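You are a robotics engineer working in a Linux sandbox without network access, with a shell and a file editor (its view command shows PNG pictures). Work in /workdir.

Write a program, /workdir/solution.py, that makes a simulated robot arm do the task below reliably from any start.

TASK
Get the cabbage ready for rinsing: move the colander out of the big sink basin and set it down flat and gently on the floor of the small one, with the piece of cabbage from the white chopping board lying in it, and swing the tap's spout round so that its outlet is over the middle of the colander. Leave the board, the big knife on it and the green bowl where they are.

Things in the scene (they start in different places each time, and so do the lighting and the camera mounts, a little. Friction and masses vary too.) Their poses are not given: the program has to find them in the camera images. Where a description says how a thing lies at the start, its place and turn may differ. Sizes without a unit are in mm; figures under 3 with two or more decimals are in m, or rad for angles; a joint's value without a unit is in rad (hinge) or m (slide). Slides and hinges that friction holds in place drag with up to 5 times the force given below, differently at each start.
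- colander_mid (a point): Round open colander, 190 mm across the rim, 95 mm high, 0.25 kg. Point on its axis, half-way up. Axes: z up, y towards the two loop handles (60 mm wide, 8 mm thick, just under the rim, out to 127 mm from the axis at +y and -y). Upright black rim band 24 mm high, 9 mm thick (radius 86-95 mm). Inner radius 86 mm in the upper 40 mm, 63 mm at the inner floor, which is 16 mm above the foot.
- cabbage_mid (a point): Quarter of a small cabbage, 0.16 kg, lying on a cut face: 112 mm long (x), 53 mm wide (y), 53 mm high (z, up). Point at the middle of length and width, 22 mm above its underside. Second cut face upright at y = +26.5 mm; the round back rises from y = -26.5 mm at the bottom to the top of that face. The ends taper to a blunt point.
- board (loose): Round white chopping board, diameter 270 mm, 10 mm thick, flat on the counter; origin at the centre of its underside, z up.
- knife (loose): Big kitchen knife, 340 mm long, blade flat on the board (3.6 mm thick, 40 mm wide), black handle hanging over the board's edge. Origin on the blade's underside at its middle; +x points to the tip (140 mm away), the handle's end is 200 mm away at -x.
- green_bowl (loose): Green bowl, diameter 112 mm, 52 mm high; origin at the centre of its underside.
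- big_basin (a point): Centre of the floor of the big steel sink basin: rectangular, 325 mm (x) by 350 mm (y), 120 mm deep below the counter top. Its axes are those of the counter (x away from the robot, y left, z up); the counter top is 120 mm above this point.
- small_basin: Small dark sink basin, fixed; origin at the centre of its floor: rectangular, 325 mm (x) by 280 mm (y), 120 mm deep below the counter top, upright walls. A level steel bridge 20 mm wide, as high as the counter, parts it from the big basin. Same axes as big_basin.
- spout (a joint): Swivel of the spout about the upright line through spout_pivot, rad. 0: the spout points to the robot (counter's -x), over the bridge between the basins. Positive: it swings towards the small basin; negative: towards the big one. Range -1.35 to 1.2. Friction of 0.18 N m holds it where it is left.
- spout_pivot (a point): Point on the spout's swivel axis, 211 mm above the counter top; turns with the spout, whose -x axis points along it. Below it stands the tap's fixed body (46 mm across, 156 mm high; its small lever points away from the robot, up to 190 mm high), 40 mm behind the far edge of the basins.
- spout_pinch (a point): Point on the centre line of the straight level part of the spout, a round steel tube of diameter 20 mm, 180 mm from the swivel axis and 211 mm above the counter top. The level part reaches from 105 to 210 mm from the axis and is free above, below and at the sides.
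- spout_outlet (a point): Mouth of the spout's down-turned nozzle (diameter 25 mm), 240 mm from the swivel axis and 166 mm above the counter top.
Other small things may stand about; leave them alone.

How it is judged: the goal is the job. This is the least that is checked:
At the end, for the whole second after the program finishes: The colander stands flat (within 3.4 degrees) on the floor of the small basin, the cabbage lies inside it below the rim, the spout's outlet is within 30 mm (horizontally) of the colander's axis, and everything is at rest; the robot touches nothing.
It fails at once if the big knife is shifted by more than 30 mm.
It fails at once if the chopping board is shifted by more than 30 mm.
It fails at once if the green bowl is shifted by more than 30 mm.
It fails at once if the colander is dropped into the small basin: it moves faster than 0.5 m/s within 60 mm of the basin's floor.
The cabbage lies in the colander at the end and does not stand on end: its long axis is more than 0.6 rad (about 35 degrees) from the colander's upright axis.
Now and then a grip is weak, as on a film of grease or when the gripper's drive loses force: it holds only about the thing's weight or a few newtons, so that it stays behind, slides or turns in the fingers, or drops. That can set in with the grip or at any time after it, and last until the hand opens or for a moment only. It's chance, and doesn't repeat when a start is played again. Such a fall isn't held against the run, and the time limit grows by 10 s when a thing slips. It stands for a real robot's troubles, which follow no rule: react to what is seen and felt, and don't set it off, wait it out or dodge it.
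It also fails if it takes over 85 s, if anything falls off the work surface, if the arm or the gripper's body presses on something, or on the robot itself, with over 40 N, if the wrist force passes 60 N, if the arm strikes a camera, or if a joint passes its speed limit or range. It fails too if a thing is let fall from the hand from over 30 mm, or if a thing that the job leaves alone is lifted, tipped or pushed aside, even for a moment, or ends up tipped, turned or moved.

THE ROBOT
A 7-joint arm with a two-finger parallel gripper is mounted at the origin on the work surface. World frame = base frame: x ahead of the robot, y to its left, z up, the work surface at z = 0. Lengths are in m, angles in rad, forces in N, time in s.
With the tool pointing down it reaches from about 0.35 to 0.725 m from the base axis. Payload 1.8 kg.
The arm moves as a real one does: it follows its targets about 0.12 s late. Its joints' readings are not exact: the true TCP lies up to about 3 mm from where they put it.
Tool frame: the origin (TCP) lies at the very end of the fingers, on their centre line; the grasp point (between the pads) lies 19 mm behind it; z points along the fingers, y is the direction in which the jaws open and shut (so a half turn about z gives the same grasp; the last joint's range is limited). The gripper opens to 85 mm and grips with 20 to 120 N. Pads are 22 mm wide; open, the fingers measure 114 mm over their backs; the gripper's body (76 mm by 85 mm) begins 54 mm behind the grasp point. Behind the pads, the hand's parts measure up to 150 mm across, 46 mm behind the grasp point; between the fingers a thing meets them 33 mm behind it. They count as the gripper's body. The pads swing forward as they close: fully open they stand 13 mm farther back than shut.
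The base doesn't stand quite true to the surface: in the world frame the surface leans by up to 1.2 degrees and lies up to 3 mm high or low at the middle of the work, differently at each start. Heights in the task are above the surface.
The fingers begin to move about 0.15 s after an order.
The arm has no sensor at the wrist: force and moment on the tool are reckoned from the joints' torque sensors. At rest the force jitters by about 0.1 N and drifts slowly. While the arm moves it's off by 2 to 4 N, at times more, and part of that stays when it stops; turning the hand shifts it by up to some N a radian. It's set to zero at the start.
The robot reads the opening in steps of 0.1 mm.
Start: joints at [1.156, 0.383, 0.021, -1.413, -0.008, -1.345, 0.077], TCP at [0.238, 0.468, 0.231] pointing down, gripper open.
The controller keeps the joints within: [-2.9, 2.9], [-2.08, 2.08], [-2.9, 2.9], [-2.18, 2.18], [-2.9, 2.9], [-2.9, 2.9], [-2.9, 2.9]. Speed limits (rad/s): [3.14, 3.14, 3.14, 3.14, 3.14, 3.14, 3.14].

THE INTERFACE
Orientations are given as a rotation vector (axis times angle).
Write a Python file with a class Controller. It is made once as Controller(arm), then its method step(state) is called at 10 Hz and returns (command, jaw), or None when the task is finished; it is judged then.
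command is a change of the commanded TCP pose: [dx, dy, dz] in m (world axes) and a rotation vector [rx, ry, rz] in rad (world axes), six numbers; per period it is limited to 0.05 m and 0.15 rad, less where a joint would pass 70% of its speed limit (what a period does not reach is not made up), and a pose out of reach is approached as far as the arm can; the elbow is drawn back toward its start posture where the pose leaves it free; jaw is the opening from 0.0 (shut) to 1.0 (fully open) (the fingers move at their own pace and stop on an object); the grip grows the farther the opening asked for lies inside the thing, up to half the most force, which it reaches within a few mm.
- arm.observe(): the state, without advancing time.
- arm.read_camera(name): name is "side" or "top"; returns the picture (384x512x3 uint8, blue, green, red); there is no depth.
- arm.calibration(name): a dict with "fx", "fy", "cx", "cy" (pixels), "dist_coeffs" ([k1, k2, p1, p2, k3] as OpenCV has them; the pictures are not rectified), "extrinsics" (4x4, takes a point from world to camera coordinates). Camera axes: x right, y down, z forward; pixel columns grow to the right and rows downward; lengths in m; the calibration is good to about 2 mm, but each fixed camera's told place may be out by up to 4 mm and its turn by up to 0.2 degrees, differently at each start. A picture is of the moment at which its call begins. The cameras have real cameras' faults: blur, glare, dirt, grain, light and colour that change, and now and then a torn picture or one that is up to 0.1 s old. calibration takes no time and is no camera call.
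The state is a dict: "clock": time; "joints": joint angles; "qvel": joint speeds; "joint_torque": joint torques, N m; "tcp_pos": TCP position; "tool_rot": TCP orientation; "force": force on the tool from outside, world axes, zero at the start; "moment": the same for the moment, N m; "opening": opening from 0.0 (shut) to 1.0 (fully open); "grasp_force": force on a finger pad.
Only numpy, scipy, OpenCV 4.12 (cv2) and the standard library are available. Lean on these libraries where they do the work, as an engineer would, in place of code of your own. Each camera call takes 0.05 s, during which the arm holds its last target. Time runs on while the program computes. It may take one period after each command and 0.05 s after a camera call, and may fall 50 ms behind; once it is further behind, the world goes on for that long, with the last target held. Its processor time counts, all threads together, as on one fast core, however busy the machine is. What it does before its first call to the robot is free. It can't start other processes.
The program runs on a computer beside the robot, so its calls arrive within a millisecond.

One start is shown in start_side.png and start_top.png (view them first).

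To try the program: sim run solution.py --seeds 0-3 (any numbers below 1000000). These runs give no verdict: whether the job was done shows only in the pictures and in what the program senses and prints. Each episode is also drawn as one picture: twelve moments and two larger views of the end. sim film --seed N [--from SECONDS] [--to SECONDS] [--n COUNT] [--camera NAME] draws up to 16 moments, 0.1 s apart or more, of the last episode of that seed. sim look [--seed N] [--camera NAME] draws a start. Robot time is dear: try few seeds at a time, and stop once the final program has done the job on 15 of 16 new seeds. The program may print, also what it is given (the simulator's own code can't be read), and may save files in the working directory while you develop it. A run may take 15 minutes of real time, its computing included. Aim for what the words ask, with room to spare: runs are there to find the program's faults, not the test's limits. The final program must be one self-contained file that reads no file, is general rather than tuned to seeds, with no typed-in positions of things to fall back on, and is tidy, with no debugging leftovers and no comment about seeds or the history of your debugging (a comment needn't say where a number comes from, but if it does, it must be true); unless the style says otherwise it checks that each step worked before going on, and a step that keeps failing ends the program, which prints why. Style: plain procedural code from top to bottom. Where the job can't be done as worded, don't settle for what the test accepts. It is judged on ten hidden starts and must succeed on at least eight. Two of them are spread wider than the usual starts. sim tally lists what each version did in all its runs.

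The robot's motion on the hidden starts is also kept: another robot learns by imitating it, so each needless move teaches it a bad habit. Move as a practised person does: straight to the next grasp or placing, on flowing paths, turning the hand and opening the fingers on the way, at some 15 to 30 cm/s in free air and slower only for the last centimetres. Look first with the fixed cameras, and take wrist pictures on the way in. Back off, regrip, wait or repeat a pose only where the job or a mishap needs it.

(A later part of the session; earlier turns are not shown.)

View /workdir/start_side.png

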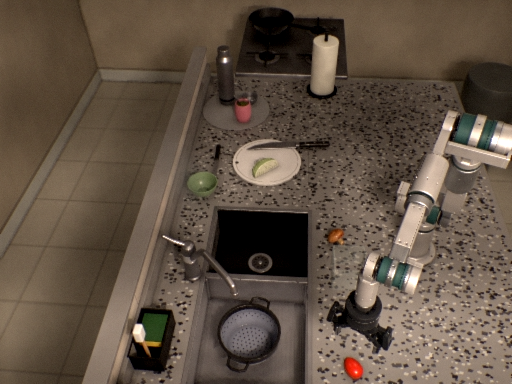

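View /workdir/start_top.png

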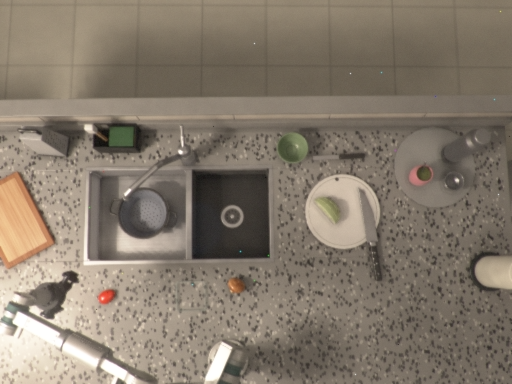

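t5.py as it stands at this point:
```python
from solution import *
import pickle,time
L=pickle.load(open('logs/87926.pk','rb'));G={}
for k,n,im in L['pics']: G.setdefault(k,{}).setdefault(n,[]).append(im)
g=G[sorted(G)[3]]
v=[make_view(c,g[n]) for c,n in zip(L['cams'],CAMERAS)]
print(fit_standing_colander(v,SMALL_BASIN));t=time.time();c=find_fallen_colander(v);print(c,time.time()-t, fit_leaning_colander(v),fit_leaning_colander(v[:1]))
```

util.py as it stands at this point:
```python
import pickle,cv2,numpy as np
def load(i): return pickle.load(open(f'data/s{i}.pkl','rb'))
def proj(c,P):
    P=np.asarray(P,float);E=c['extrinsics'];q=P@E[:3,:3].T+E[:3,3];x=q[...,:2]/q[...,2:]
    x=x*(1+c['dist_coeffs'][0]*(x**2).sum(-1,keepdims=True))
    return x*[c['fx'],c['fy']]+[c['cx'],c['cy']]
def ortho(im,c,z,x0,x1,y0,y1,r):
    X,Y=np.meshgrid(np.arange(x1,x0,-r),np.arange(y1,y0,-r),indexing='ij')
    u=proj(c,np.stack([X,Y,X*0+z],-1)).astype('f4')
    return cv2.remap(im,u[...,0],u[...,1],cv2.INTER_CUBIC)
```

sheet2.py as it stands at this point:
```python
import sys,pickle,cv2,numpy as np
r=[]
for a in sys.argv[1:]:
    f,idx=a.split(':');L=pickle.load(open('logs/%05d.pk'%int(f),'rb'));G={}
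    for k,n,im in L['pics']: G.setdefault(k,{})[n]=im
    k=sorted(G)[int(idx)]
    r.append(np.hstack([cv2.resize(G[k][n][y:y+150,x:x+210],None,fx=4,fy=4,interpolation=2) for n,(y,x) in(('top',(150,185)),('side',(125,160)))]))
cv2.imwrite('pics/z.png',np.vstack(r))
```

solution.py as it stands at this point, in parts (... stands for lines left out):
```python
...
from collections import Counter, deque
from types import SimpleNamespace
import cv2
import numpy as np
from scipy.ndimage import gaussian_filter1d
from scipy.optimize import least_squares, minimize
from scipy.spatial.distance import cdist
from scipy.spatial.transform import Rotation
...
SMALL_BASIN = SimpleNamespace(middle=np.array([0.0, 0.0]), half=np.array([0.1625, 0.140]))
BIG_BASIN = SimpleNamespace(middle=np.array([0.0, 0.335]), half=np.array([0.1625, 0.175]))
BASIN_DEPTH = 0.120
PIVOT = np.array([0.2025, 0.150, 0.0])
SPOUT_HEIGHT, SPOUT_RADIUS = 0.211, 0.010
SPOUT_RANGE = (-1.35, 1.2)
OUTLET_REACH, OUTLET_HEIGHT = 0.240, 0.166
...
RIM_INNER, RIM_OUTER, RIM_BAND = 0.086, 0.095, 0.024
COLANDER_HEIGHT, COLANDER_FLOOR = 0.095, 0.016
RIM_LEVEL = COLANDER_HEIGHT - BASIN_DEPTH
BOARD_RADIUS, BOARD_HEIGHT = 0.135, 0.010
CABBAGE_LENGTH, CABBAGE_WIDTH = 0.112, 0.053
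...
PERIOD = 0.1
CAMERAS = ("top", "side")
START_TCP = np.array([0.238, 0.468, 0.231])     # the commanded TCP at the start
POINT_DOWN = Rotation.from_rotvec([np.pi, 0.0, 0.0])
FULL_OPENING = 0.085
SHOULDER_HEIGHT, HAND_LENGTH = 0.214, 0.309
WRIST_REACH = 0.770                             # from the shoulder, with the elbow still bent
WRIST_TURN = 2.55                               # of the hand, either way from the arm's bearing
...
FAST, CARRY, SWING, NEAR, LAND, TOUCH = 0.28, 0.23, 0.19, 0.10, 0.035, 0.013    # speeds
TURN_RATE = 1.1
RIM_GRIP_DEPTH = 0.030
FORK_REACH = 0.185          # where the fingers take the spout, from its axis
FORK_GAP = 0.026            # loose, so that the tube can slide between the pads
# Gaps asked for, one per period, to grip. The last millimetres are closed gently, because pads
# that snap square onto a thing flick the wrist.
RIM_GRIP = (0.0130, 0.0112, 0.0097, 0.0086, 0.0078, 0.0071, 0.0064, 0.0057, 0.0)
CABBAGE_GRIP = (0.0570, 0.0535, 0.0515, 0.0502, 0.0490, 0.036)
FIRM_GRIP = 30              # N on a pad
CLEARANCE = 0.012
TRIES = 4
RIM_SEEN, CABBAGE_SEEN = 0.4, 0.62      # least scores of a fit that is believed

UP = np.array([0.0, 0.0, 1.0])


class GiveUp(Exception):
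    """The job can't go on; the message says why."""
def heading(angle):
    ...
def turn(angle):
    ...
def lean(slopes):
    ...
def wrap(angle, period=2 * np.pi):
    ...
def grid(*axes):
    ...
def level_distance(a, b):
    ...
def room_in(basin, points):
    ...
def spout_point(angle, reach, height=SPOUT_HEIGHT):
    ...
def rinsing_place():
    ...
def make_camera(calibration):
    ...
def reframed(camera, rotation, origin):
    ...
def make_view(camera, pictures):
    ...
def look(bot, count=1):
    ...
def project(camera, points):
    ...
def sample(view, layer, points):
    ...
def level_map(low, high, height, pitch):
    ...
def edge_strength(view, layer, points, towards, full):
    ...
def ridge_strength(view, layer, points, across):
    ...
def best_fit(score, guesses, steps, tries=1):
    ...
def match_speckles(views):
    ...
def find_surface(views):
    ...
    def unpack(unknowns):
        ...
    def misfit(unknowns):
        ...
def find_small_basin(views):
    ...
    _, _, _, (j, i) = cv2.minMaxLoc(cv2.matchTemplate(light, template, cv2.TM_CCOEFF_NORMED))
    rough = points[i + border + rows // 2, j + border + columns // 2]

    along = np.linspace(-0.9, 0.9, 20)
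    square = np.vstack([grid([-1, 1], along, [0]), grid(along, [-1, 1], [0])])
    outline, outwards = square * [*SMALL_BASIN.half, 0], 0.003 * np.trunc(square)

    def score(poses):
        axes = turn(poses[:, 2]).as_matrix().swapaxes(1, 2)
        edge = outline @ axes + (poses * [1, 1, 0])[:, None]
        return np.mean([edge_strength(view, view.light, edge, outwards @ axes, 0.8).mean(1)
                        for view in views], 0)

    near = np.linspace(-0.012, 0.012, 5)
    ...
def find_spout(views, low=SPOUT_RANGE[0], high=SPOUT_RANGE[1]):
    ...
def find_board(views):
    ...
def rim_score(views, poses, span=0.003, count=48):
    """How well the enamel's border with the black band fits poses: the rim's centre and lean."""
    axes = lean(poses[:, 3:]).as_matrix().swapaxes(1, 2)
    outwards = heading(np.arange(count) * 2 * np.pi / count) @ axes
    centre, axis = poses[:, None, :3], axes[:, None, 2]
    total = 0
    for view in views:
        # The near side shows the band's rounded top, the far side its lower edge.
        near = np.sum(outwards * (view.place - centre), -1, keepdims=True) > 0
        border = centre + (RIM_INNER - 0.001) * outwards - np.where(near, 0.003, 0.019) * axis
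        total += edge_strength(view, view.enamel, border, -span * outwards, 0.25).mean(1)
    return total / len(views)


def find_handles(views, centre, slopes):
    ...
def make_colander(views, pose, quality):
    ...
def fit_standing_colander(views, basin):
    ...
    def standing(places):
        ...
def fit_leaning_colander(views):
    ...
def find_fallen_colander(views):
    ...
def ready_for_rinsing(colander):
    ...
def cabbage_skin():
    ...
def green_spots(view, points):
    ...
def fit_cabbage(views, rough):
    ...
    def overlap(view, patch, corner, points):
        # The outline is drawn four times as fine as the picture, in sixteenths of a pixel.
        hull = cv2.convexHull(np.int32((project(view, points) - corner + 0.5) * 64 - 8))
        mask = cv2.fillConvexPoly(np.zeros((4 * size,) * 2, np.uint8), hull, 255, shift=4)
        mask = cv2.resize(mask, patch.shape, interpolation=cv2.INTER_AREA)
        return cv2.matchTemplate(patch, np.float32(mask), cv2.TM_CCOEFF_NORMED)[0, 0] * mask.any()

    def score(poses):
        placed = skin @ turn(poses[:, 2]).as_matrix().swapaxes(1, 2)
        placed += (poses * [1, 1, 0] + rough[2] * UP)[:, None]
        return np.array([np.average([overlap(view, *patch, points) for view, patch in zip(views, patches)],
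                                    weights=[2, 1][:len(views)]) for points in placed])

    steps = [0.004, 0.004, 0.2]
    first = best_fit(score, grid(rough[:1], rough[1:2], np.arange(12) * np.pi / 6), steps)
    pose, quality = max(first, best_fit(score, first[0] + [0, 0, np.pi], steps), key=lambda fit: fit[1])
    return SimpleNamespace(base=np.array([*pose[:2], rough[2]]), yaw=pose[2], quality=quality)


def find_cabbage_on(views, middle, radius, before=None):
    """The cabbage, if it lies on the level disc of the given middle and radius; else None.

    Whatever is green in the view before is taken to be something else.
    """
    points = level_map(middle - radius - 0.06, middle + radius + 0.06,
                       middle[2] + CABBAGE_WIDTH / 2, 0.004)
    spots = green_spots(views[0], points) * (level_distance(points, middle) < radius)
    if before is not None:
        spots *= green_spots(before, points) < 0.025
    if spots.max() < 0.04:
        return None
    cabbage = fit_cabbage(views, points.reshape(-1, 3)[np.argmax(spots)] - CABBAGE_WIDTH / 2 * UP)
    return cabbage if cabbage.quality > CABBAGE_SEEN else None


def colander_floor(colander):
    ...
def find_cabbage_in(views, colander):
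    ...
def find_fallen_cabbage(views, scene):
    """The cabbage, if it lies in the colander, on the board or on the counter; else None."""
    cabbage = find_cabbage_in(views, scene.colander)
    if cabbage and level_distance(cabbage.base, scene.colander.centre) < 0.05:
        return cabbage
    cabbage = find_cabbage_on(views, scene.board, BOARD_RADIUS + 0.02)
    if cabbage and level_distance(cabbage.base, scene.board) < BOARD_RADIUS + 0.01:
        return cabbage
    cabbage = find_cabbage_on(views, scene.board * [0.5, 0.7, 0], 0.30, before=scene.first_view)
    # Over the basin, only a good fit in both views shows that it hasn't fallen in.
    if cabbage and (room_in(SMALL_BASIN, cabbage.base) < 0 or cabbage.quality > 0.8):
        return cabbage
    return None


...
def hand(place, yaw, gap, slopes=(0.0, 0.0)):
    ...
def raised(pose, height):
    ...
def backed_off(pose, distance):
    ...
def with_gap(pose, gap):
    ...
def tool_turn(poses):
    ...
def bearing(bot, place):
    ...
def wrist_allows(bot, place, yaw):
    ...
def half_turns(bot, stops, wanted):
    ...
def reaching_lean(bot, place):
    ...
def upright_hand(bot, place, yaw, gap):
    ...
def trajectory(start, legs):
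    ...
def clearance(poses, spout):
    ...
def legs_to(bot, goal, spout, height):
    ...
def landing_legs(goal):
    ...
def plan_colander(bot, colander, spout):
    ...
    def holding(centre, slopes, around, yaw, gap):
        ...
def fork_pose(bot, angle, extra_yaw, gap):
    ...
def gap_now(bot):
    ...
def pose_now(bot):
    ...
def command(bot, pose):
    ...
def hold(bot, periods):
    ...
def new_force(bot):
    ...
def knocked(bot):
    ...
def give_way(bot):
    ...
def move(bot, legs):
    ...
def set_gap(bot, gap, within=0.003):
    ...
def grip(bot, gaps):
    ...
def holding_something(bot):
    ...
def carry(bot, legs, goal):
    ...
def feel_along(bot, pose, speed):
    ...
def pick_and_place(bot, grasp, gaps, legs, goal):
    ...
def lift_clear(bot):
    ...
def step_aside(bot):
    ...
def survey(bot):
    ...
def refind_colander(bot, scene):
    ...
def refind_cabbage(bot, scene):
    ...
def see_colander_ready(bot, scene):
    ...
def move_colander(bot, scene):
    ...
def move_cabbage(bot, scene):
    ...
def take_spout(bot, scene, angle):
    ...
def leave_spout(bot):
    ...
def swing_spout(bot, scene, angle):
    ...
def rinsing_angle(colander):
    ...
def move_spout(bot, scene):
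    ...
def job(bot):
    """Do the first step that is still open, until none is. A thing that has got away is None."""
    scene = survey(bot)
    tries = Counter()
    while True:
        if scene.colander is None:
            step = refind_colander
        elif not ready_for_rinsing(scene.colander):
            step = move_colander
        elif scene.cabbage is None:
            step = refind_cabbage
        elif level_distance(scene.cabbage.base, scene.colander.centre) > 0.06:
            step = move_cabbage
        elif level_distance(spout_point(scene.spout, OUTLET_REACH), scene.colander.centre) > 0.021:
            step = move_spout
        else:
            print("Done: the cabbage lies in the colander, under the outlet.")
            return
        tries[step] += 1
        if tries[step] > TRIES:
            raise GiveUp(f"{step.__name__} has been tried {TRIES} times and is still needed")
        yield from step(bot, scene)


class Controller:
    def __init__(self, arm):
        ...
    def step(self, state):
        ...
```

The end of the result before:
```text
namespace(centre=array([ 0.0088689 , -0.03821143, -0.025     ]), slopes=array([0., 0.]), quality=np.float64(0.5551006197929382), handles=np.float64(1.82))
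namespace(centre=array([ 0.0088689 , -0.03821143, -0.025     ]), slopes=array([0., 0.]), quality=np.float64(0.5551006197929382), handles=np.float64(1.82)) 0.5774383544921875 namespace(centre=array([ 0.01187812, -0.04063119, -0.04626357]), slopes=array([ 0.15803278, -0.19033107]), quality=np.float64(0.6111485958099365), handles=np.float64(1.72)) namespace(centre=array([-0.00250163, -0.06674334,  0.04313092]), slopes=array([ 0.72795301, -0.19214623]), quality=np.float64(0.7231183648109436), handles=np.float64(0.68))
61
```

```bash
cd /workdir; python3 - <<'E'
s=open('solution.py').read()
i=s.index("        # The near side shows the band's");j=s.index("    return total / len(views)",i)
s=s[:i]+'''        sight = view.place - centre
        sight /= np.linalg.norm(sight, axis=-1, keepdims=True)
        near = np.sum(outwards * sight, -1, keepdims=True) > 0
        # Looking in, the border is the band's rounded top on the near side and its lower edge on
        # the far side. From outside, it is the lower edge on the near side.
        border = centre + (RIM_INNER - 0.001) * outwards - np.where(near, 0.003, 0.019) * axis
        towards = -span * outwards
        outside = np.sum(axis * sight, -1, keepdims=True) < 0.3
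        if outside.any():
            lower_edge = centre + np.where(near, RIM_OUTER, -RIM_OUTER) * outwards - RIM_BAND * axis
            border, towards = np.where(outside, lower_edge, border), np.where(outside, -span * axis, towards)
        total += edge_strength(view, view.enamel, border, towards, 0.25).mean(1)
'''+s[j:]
open('solution.py','w').write(s)
E
python3 t5.py
cat > t6.py <<'E'
import solution as S
from solution import *
from util import load
import time
np.set_printoptions(precision=3,suppress=True,linewidth=200)
class Arm:
    def __init__(s,d): s.d=d;s.k=0
    def calibration(s,n): return s.d['cal_'+n]
    def read_camera(s,n): s.k+=1; return s.d[n][s.k%3]
ims=[]
for i in range(20,60):
    d=load(i);bot=SimpleNamespace(arm=Arm(d),state=d['state'])
    t=time.process_time()
    try: sc=survey(bot)
    except GiveUp as e: print(i,e);continue
    p=plan_colander(bot,sc.colander,sc.spout);t=time.process_time()-t
    v=bot.cameras;c=sc.colander
    print(i,bot.origin,bot.axes.as_rotvec(),'col',c.centre[:2],'%.2f h%.2f %.2f'%(c.quality,c.handles,find_handles(v[1:],c.centre,c.slopes)),'sp %.2f %.2f'%(sc.spout,find_spout(v[1:])),'cab',sc.cabbage.base[:2],'%.2f r%.2f'%(sc.cabbage.quality,level_distance(sc.cabbage.base,bot.base)),'room %.3f t%.2f'%(p.room,t))
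    im=cv2.resize(d['top'][0],None,fx=2,fy=2,interpolation=2)
    P=np.vstack([c.centre+.095*heading(np.arange(12)*np.pi/6),c.centre+.123*heading([c.handles,c.handles+np.pi])-.01*UP,spout_point(sc.spout,np.array([.105,.21])),grid([-.1625,.1625],[-.14,.14],[0])])
    for u in project(v[0],P): cv2.circle(im,tuple(np.round(u*2+.5).astype(int)),2,(0,0,255),-1)
    sk=turn(sc.cabbage.yaw).apply(cabbage_skin())+sc.cabbage.base
    cv2.polylines(im,[cv2.convexHull(np.round(project(v[0],sk)*2+.5).astype('i4'))],True,(0,0,255),1)
    ims.append(cv2.resize(im[300:560,180:780],None,fx=.8,fy=.8,interpolation=3))
cv2.imwrite('pics/z.png',np.vstack([np.hstack(ims[j:j+4]) for j in range(0,len(ims)//4*4,4)]))
E
OMP_NUM_THREADS=1 python3 t6.py
```

View /workdir/pics/z.png

```text
namespace(centre=array([ 0.0088689 , -0.03821143, -0.025     ]), slopes=array([0., 0.]), quality=np.float64(0.5551006197929382), handles=np.float64(1.82))
namespace(centre=array([ 0.00436476, -0.06508472, -0.01337957]), slopes=array([ 0.68435093, -0.19484914]), quality=np.float64(0.7814260721206665), handles=np.float64(0.74)) 0.666895866394043 namespace(centre=array([ 0.00436476, -0.06508472, -0.01337957]), slopes=array([ 0.68435093, -0.19484914]), quality=np.float64(0.7814260721206665), handles=np.float64(0.74)) namespace(centre=array([-0.00237804, -0.06648582,  0.04245129]), slopes=array([ 0.72939179, -0.19798719]), quality=np.float64(0.7238578200340271), handles=np.float64(0.68))
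20 [ 0.517 -0.037  0.001] [-0.014 -0.012  0.004] col [0.023 0.296] 0.64 h2.10 2.10 sp -1.06 -1.05 cab [ 0.021 -0.374] 0.96 r0.68 room 0.029 t0.31
21 [ 0.529 -0.027  0.   ] [-0.007  0.017 -0.035] col [0.034 0.366] 0.64 h1.18 1.18 sp -0.86 -0.85 cab [-0.044 -0.426] 0.98 r0.65 room 0.029 t0.31
22 [ 0.515 -0.05  -0.   ] [-0.005  0.01   0.011] col [0.026 0.371] 0.68 h1.94 1.94 sp -0.92 -0.91 cab [-0.126 -0.316] 0.97 r0.54 room 0.029 t0.31
23 [ 0.524 -0.03   0.   ] [-0.01  -0.004 -0.033] col [0.036 0.358] 0.64 h1.24 1.24 sp -0.85 -0.84 cab [ 0.002 -0.377] 0.96 r0.66 room 0.042 t0.30
24 [ 0.516 -0.036  0.001] [ 0.015 -0.012  0.001] col [0.031 0.336] 0.69 h1.10 1.10 sp -0.82 -0.81 cab [-0.176 -0.31 ] 0.98 r0.48 room 0.029 t0.28
25 [ 0.511 -0.063 -0.   ] [-0.005  0.015 -0.011] col [-0.003  0.307] 0.69 h1.88 1.90 sp -1.05 -1.05 cab [-0.161 -0.376] 0.94 r0.56 room 0.018 t0.27
26 [ 0.521 -0.043 -0.   ] [-0.006  0.003  0.017] col [0.042 0.332] 0.54 h1.20 1.22 sp -0.96 -0.95 cab [-0.016 -0.442] 0.88 r0.71 room 0.029 t0.28
27 [ 0.528 -0.049 -0.   ] [ 0.011 -0.013 -0.012] col [0.052 0.355] 0.68 h1.22 1.22 sp -0.97 -0.97 cab [-0.155 -0.343] 0.95 r0.54 room 0.029 t0.27
28 [ 0.532 -0.011  0.001] [ 0.001 -0.011 -0.038] col [0.003 0.319] 0.64 h2.06 2.06 sp -0.82 -0.81 cab [-0.093 -0.423] 0.98 r0.60 room 0.020 t0.27
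29 [ 0.506 -0.031  0.   ] [-0.019  0.001 -0.019] col [0.007 0.292] 0.65 h1.44 1.44 sp -0.98 -0.97 cab [-0.153 -0.347] 0.97 r0.51 room 0.023 t0.27
30 [ 0.516 -0.034  0.   ] [-0.011 -0.011  0.007] col [0.038 0.36 ] 0.71 h1.14 1.14 sp -1.05 -1.04 cab [-0.05 -0.35] 0.96 r0.61 room 0.029 t0.26
31 [ 0.535 -0.059  0.001] [ 0.006 -0.018 -0.003] col [0.035 0.293] 0.58 h1.22 1.22 sp -0.84 -0.83 cab [-0.058 -0.42 ] 0.72 r0.68 room 0.029 t0.26
32 [ 0.51  -0.025  0.001] [ 0.003 -0.008 -0.013] col [0.038 0.368] 0.60 h1.78 1.76 sp -1.00 -0.99 cab [ 0.044 -0.325] 0.96 r0.65 room 0.029 t0.25
33 [ 0.518 -0.03  -0.   ] [-0.005  0.016 -0.022] col [0.033 0.32 ] 0.59 h1.64 1.64 sp -0.85 -0.83 cab [-0.069 -0.486] 0.98 r0.68 room 0.042 t0.27
34 [ 0.505 -0.005 -0.001] [0.003 0.006 0.012] col [0.029 0.355] 0.67 h2.00 2.00 sp -0.90 -0.90 cab [-0.146 -0.347] 0.97 r0.51 room 0.029 t0.27
35 [ 0.517 -0.027 -0.   ] [0.009 0.005 0.038] col [0.005 0.292] 0.64 h2.02 2.02 sp -0.90 -0.89 cab [ 0.062 -0.317] 0.94 r0.68 room 0.021 t0.26
36 [ 0.511 -0.04   0.   ] [-0.002  0.014 -0.006] col [0.037 0.331] 0.65 h1.98 1.98 sp -0.97 -0.96 cab [-0.144 -0.374] 0.95 r0.55 room 0.029 t0.27
37 [ 0.531 -0.017 -0.   ] [-0.019  0.003  0.018] col [0.018 0.328] 0.66 h1.08 1.08 sp -0.98 -0.98 cab [-0.057 -0.344] 0.96 r0.60 room 0.029 t0.27
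38 [ 0.524 -0.04   0.   ] [-0.013 -0.012  0.011] col [0.047 0.294] 0.65 h1.58 1.58 sp -0.88 -0.86 cab [-0.141 -0.331] 0.97 r0.54 room 0.042 t0.27
39 [ 0.523 -0.033  0.   ] [ 0.013 -0.011 -0.016] col [0.032 0.355] 0.60 h1.26 1.30 sp -0.92 -0.91 cab [-0.028 -0.4  ] 0.98 r0.65 room 0.042 t0.28
40 [ 0.525 -0.025 -0.   ] [-0.009  0.014 -0.038] col [0.039 0.365] 0.66 h1.38 1.38 sp -0.97 -0.97 cab [ 0.003 -0.354] 0.95 r0.64 room 0.042 t0.27
41 [ 0.534 -0.006  0.002] [-0.019 -0.003  0.024] col [0.047 0.32 ] 0.58 h1.70 1.70 sp -0.84 -0.82 cab [-0.09  -0.379] 0.97 r0.60 room 0.032 t0.28
42 [ 0.535 -0.033  0.   ] [0.011 0.    0.017] col [0.004 0.37 ] 0.66 h1.88 1.88 sp -0.89 -0.88 cab [-0.126 -0.274] 0.89 r0.52 room 0.022 t0.29
43 [ 0.527 -0.056  0.001] [-0.008 -0.007  0.023] col [0.031 0.308] 0.67 h1.32 1.34 sp -1.01 -1.00 cab [-0.103 -0.348] 0.97 r0.59 room 0.042 t0.26
44 [ 0.515 -0.039  0.001] [-0.018 -0.012  0.04 ] col [0.009 0.357] 0.66 h1.38 1.38 sp -1.01 -1.01 cab [-0.144 -0.263] 0.96 r0.49 room 0.025 t0.27
45 [ 0.526 -0.026 -0.   ] [-0.001  0.006  0.025] col [0.028 0.354] 0.64 h1.68 1.68 sp -0.86 -0.85 cab [-0.072 -0.445] 0.91 r0.66 room 0.039 t0.27
46 [ 0.537 -0.053  0.   ] [-0.013 -0.003  0.01 ] col [0.049 0.296] 0.52 h1.88 1.88 sp -0.89 -0.89 cab [-0.101 -0.324] 0.85 r0.58 room 0.029 t0.27
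47 [ 0.529 -0.016 -0.   ] [-0.004  0.003 -0.033] col [0.052 0.317] 0.59 h1.96 1.96 sp -0.93 -0.93 cab [-0.002 -0.433] 0.98 r0.68 room 0.029 t0.26
48 [ 0.521 -0.021 -0.001] [-0.012  0.001  0.014] col [0.035 0.358] 0.69 h1.60 1.64 sp -0.81 -0.80 cab [-0.008 -0.373] 0.98 r0.65 room 0.039 t0.27
49 [ 0.519 -0.023 -0.   ] [0.018 0.001 0.007] col [0.034 0.292] 0.67 h2.12 2.12 sp -1.09 -1.08 cab [-0.082 -0.334] 0.98 r0.57 room 0.029 t0.27
50 [ 0.53  -0.005 -0.001] [0.009 0.014 0.036] col [0.012 0.341] 0.59 h1.64 1.64 sp -0.86 -0.85 cab [-0.209 -0.353] 0.98 r0.49 room 0.026 t0.28
51 [ 0.533 -0.043  0.001] [-0.01  -0.007 -0.026] col [0.04  0.309] 0.68 h1.84 1.84 sp -0.91 -0.91 cab [-0.136 -0.356] 0.96 r0.55 room 0.029 t0.28
52 [ 0.526 -0.034 -0.001] [ 0.003  0.003 -0.042] col [0.03  0.367] 0.68 h1.04 1.02 sp -0.80 -0.79 cab [-0.182 -0.305] 0.98 r0.47 room 0.029 t0.28
53 [ 0.508 -0.013  0.   ] [-0.006  0.016  0.034] col [0.005 0.344] 0.62 h1.78 1.78 sp -1.07 -1.06 cab [-0.082 -0.389] 0.97 r0.60 room 0.025 t0.27
54 [ 0.514 -0.031 -0.   ] [0.009 0.007 0.005] col [0.005 0.328] 0.64 h1.18 1.18 sp -1.09 -1.09 cab [-0.021 -0.338] 0.98 r0.62 room 0.021 t0.28
55 [ 0.529 -0.008 -0.   ] [-0.005  0.01  -0.019] col [0.027 0.35 ] 0.69 h2.06 2.06 sp -1.01 -1.00 cab [-0.124 -0.42 ] 0.97 r0.58 room 0.029 t0.30
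56 [ 0.531 -0.06  -0.   ] [-0.01   0.005  0.019] col [0.029 0.309] 0.60 h1.40 1.42 sp -0.83 -0.82 cab [ 0.012 -0.371] 0.96 r0.70 room 0.041 t0.34
57 [ 0.53  -0.034  0.001] [ 0.006 -0.01  -0.015] col [0.02  0.303] 0.64 h1.82 1.82 sp -1.08 -1.07 cab [-0.037 -0.343] 0.96 r0.62 room 0.029 t0.36
58 [ 0.519 -0.011 -0.001] [ 0.012  0.012 -0.021] col [0.044 0.303] 0.67 h1.16 1.18 sp -1.01 -1.00 cab [ 0.021 -0.344] 0.97 r0.64 room 0.029 t0.26
59 [ 0.524 -0.011 -0.   ] [-0.015 -0.003 -0.014] col [0.009 0.304] 0.60 h2.10 2.10 sp -0.85 -0.85 cab [-0.103 -0.399] 0.98 r0.58 room 0.023 t0.27
```

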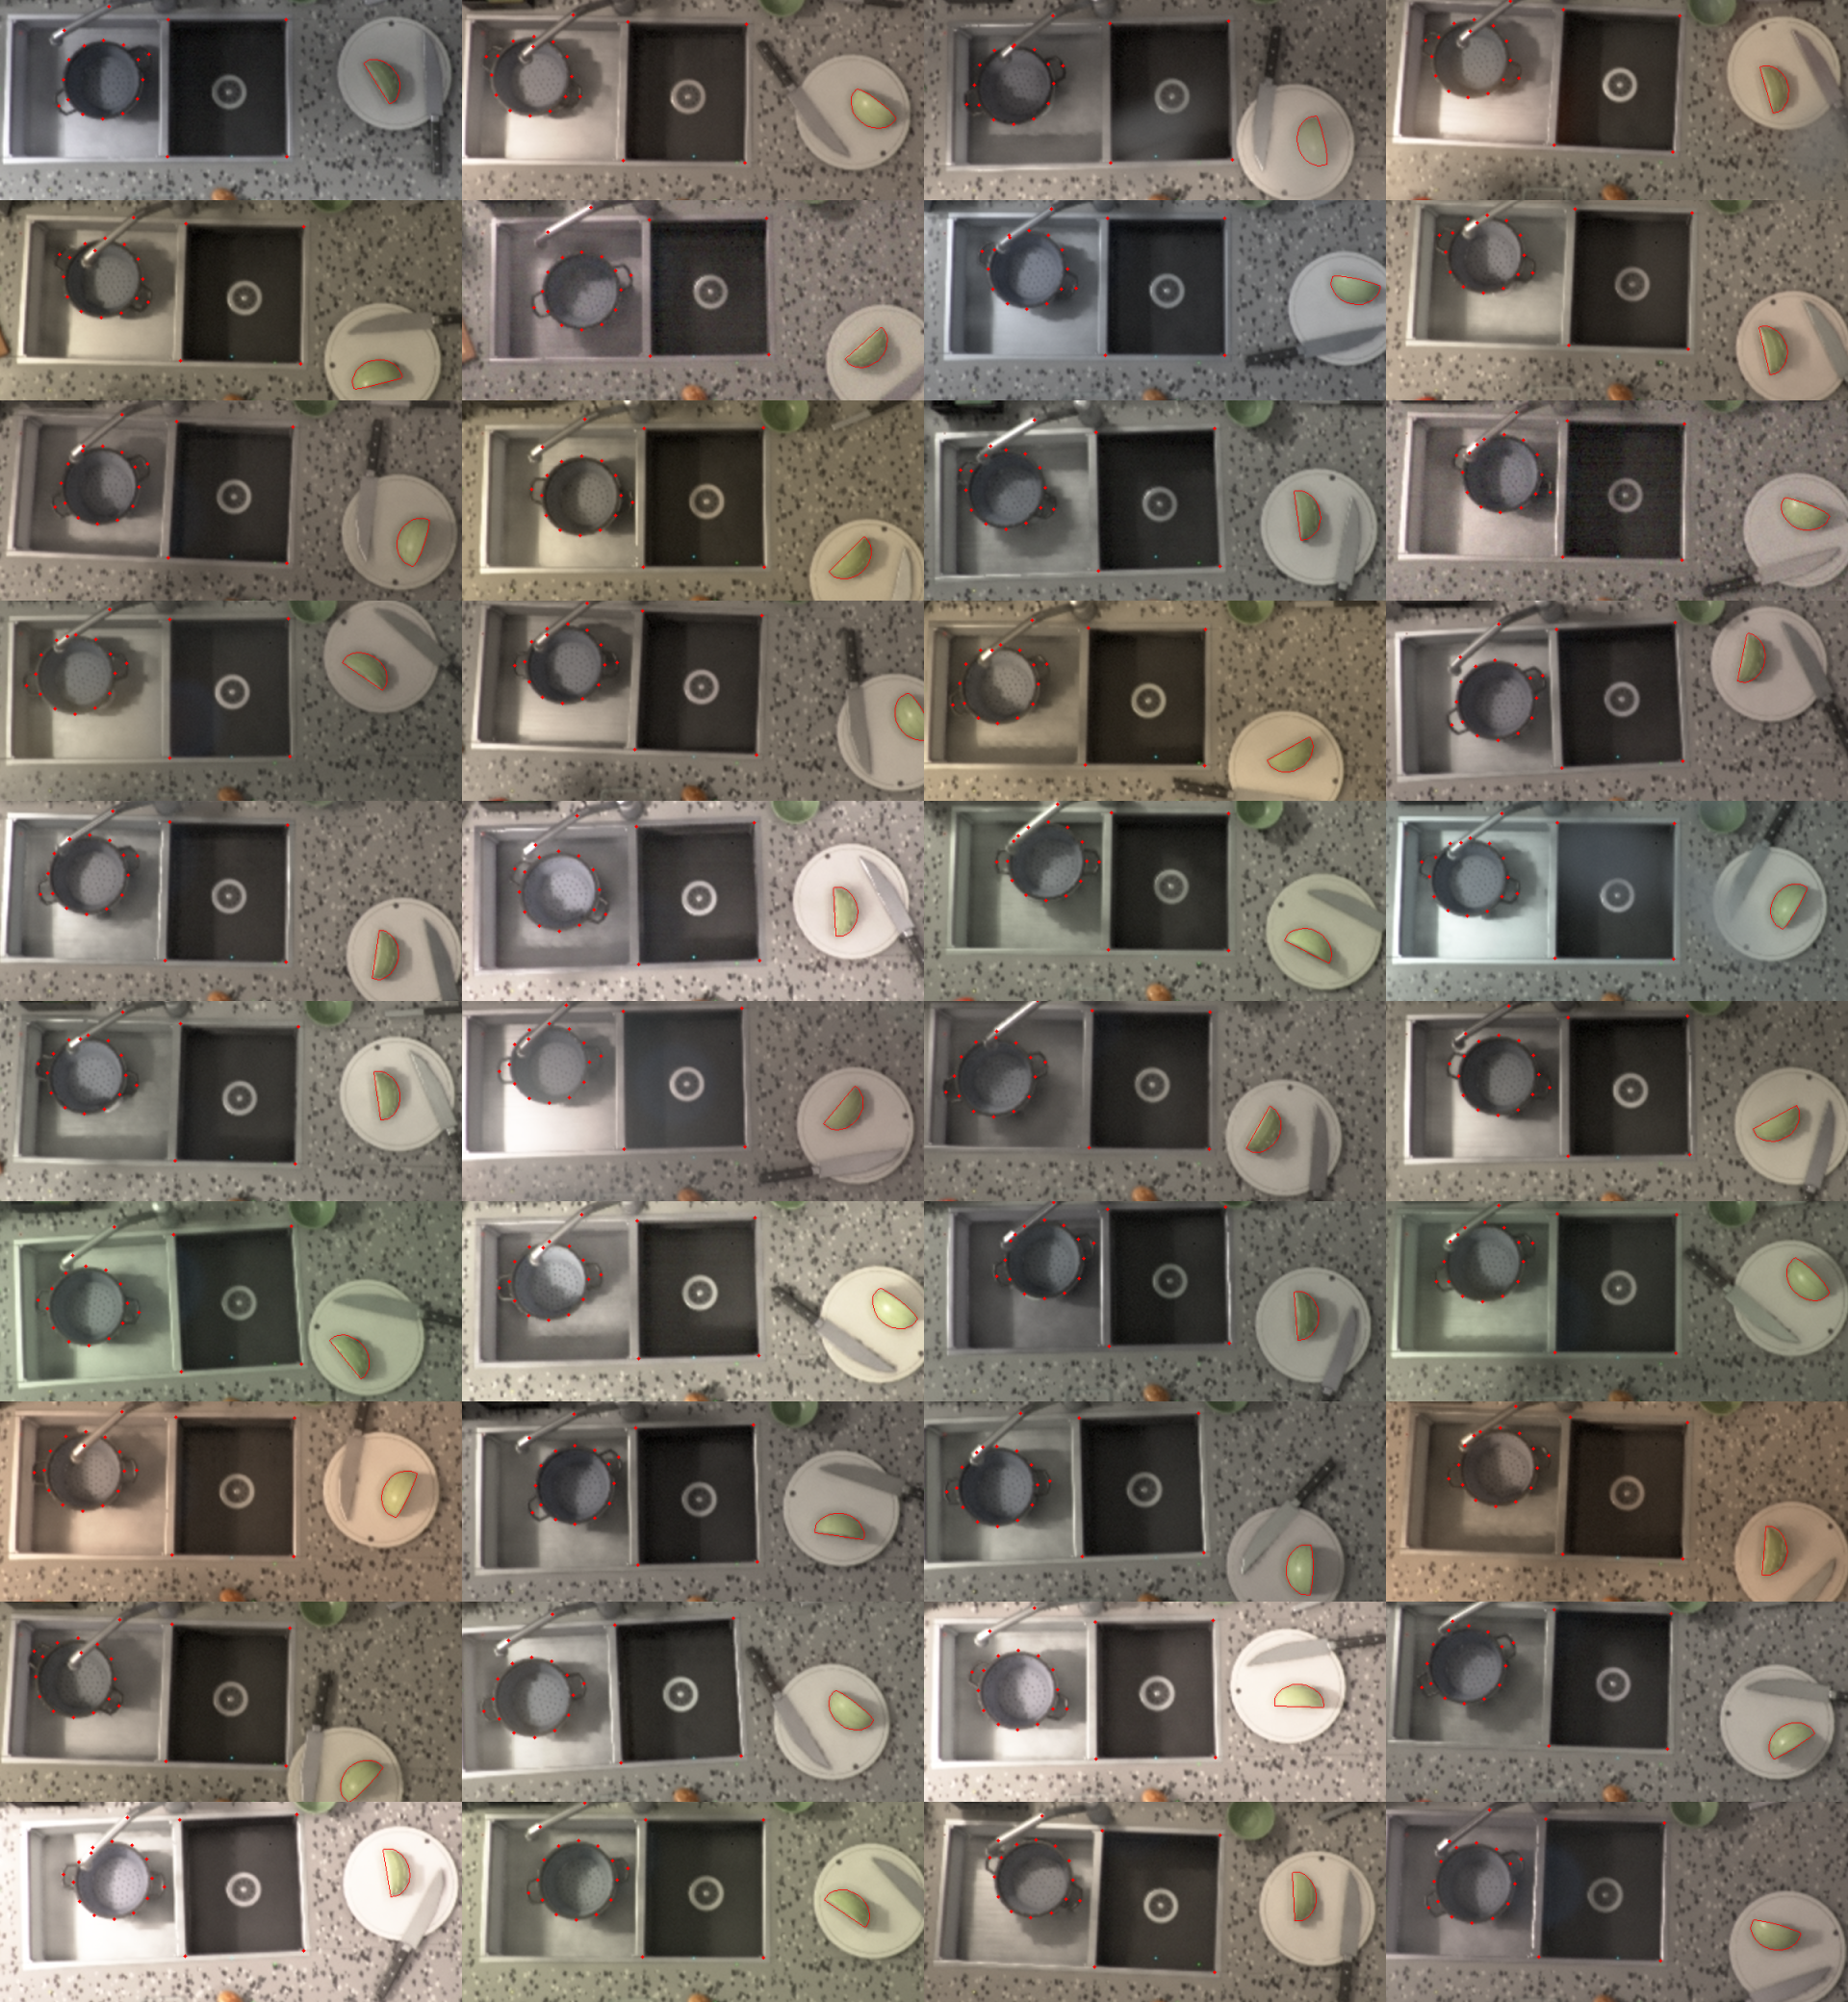

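```bash
cd /workdir; python3 - <<'E'
s=open('solution.py').read()
def rep(a,b):
    global s
    assert s.count(a)==1,(s.count(a),a); s=s.replace(a,b)
def between(a,b,new):
    global s
    i=s.index(a);j=s.index(b,i); s=s[:i]+new+s[j:]
between('''    def score(poses):
        placed = skin''',"def find_cabbage_on",'''    def overlaps(pose):
        points = turn(pose[2]).apply(skin) + [*pose[:2], rough[2]]
        return [overlap(view, *patch, points) for view, patch in zip(views, patches)]

    def score(poses):
        # The second view counts for less: glare often washes out the cut face.
        return np.array([np.average(overlaps(pose), weights=[2, 1][:len(views)]) for pose in poses])

    steps = [0.004, 0.004, 0.2]
    first = best_fit(score, grid(rough[:1], rough[1:2], np.arange(12) * np.pi / 6), steps)
    pose, _ = max(first, best_fit(score, first[0] + [0, 0, np.pi], steps), key=lambda fit: fit[1])
    fits = overlaps(pose)
    return SimpleNamespace(base=np.array([*pose[:2], rough[2]]), yaw=pose[2],
                           quality=max(fits), agreement=min(fits))


''')
rep("cabbage.quality > 0.8):","cabbage.agreement > 0.75):")
rep("RIM_SEEN, CABBAGE_SEEN = 0.4, 0.62 ","RIM_SEEN, CABBAGE_SEEN = 0.37, 0.62")
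rep('''    scene = survey(bot)
''','''    try:
        scene = survey(bot)
    except GiveUp as reason:
        print(f"Looking again: {reason}.")
        scene = survey(bot)
''')
open('solution.py','w').write(s)
E
cat > fault1.py <<'E'
_pc=plan_colander
_id=[0]
def plan_colander(bot,c,sp):
    p=_pc(bot,c,sp)
    if _id[0]==76358 and sp>-1.1: p.room=0.005
    return p
_st=Controller.step
def _s2(s,state):
    if s.id is None:_id[0]=int(abs(state['joints'].sum())*1e7)%100000
    return _st(s,state)
Controller.step=_s2
def FAULT(s,state,r):
    b=s.bot
    kind,y={47673:(2,-.03),76358:(2,-.14),15768:(2,-.20),87926:(2,-.10)}[s.id]
    if getattr(b,'ncarry',0)>=2 and b.pose[6]==.036 and state['grasp_force']>30 and state['opening']>.5 and not hasattr(s,'t') and b.pose[1]>y and b.pose[2]>.04: s.t=state['clock']
    if hasattr(s,'t') and state['clock']<s.t+.15: return r[0],.06/.085
    return r
E
cat solution.py devtail.py fault1.py > dev.py; sim run dev.py --seeds 0,1,3,4 | grep -v "^    0.0 f"
```

```text
seed 0: ran (22.61 s, 0.11 s of it while the program computed)
  peaks (forces smoothed over 0.04 s; joint_speed as a share of its limit): {'wrist_N': 17.0, 'joint_speed': 0.52}
  printed:
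    0.0 plan_colander (np.float64(1.3), np.float64(1.7), np.float64(0.029))
    7.9 carry True gap 6.7 -> 6.6 dz 0.2
    11.0 fit_standing_colander centre=[ 0.015 -0.002 -0.025] slopes=[0. 0.] quality=0.72 handles=2.22
    14.9 carry True gap 50.3 -> 49.0 dz 9.2
    18.2 fit_standing_colander centre=[ 0.015 -0.004 -0.025] slopes=[0. 0.] quality=0.601 handles=2.2
    18.2 fit_cabbage base=[ 0.015 -0.    -0.104] yaw=3.286 quality=0.949999988079071 agreement=0.949999988079071
    21.2 find_spout 0.689
    21.2 Done: the cabbage lies in the colander, under the outlet.
    21.2 log 47673
seed 1: ran (28.1 s, 0.2 s of it while the program computed)
  peaks (forces smoothed over 0.04 s; joint_speed as a share of its limit): {'wrist_N': 11.74, 'joint_speed': 0.53}
  printed:
    0.0 plan_colander (np.float64(1.46), np.float64(0.92), np.float64(0.026))
    0.0 plan_colander (np.float64(1.46), np.float64(0.92), np.float64(0.026))
    4.7 find_spout -1.23
    4.7 plan_colander (np.float64(1.46), np.float64(0.92), np.float64(0.026))
    11.7 carry True gap 6.6 -> 6.4 dz 0.2
    15.3 fit_standing_colander centre=[ 0.009 -0.    -0.025] slopes=[0. 0.] quality=0.735 handles=0.88
    19.9 carry True gap 50.1 -> 49.7 dz 0.6
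    23.4 fit_standing_colander centre=[ 0.009 -0.    -0.025] slopes=[0. 0.] quality=0.677 handles=0.88
    23.4 fit_cabbage base=[ 0.008  0.005 -0.104] yaw=-0.244 quality=0.9729999899864197 agreement=0.9729999899864197
    26.7 find_spout 0.619
    26.7 Done: the cabbage lies in the colander, under the outlet.
    26.7 log 76358
seed 3: ran (23.3 s, 0.2 s of it while the program computed)
  peaks (forces smoothed over 0.04 s; joint_speed as a share of its limit): {'wrist_N': 8.01, 'joint_speed': 0.48}
  printed:
    0.0 plan_colander (np.float64(1.74), np.float64(1.44), np.float64(0.022))
    7.6 carry True gap 6.6 -> 6.4 dz -1.2
    11.3 fit_standing_colander centre=[ 0.016  0.002 -0.025] slopes=[0. 0.] quality=0.783 handles=0.92
    15.4 carry True gap 49.9 -> 49.5 dz 1.4
    18.8 fit_standing_colander centre=[ 0.015  0.003 -0.025] slopes=[0. 0.] quality=0.734 handles=0.92
    18.8 fit_cabbage base=[ 0.016 -0.001 -0.104] yaw=5.471 quality=0.9599999785423279 agreement=0.9599999785423279
    21.9 find_spout 0.658
    21.9 Done: the cabbage lies in the colander, under the outlet.
    21.9 log 15768
seed 4: ran (26.15 s, 0.25 s of it while the program computed)
  peaks (forces smoothed over 0.04 s; joint_speed as a share of its limit): {'wrist_N': 13.29, 'joint_speed': 0.46}
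  printed:
    0.0 plan_colander (np.float64(1.74), np.float64(1.44), np.float64(0.029))
    7.7 carry True gap 6.7 -> 6.5 dz 0.3
    11.2 fit_standing_colander centre=[ 0.013 -0.001 -0.025] slopes=[0. 0.] quality=0.745 handles=0.92
    12.2 The grip has given way.
    12.3 carry False gap 50.2 -> 49.6 dz 123.5
    18.4 carry True gap 50.3 -> 50.1 dz 1.2
    21.8 fit_standing_colander centre=[ 0.01   0.001 -0.025] slopes=[0. 0.] quality=0.541 handles=0.92
    21.8 fit_cabbage base=[ 0.012  0.001 -0.104] yaw=3.199 quality=0.9369999766349792 agreement=0.9369999766349792
    24.8 find_spout 0.675
    24.8 Done: the cabbage lies in the colander, under the outlet.
    24.8 log 87926
seed 0 drawn, picture: /workdir/pics/film_85_0.png
seed 1 drawn, picture: /workdir/pics/film_85_1.png
seed 3 drawn, picture: /workdir/pics/film_85_3.png
seed 4 drawn, picture: /workdir/pics/film_85_4.png
4 run
```

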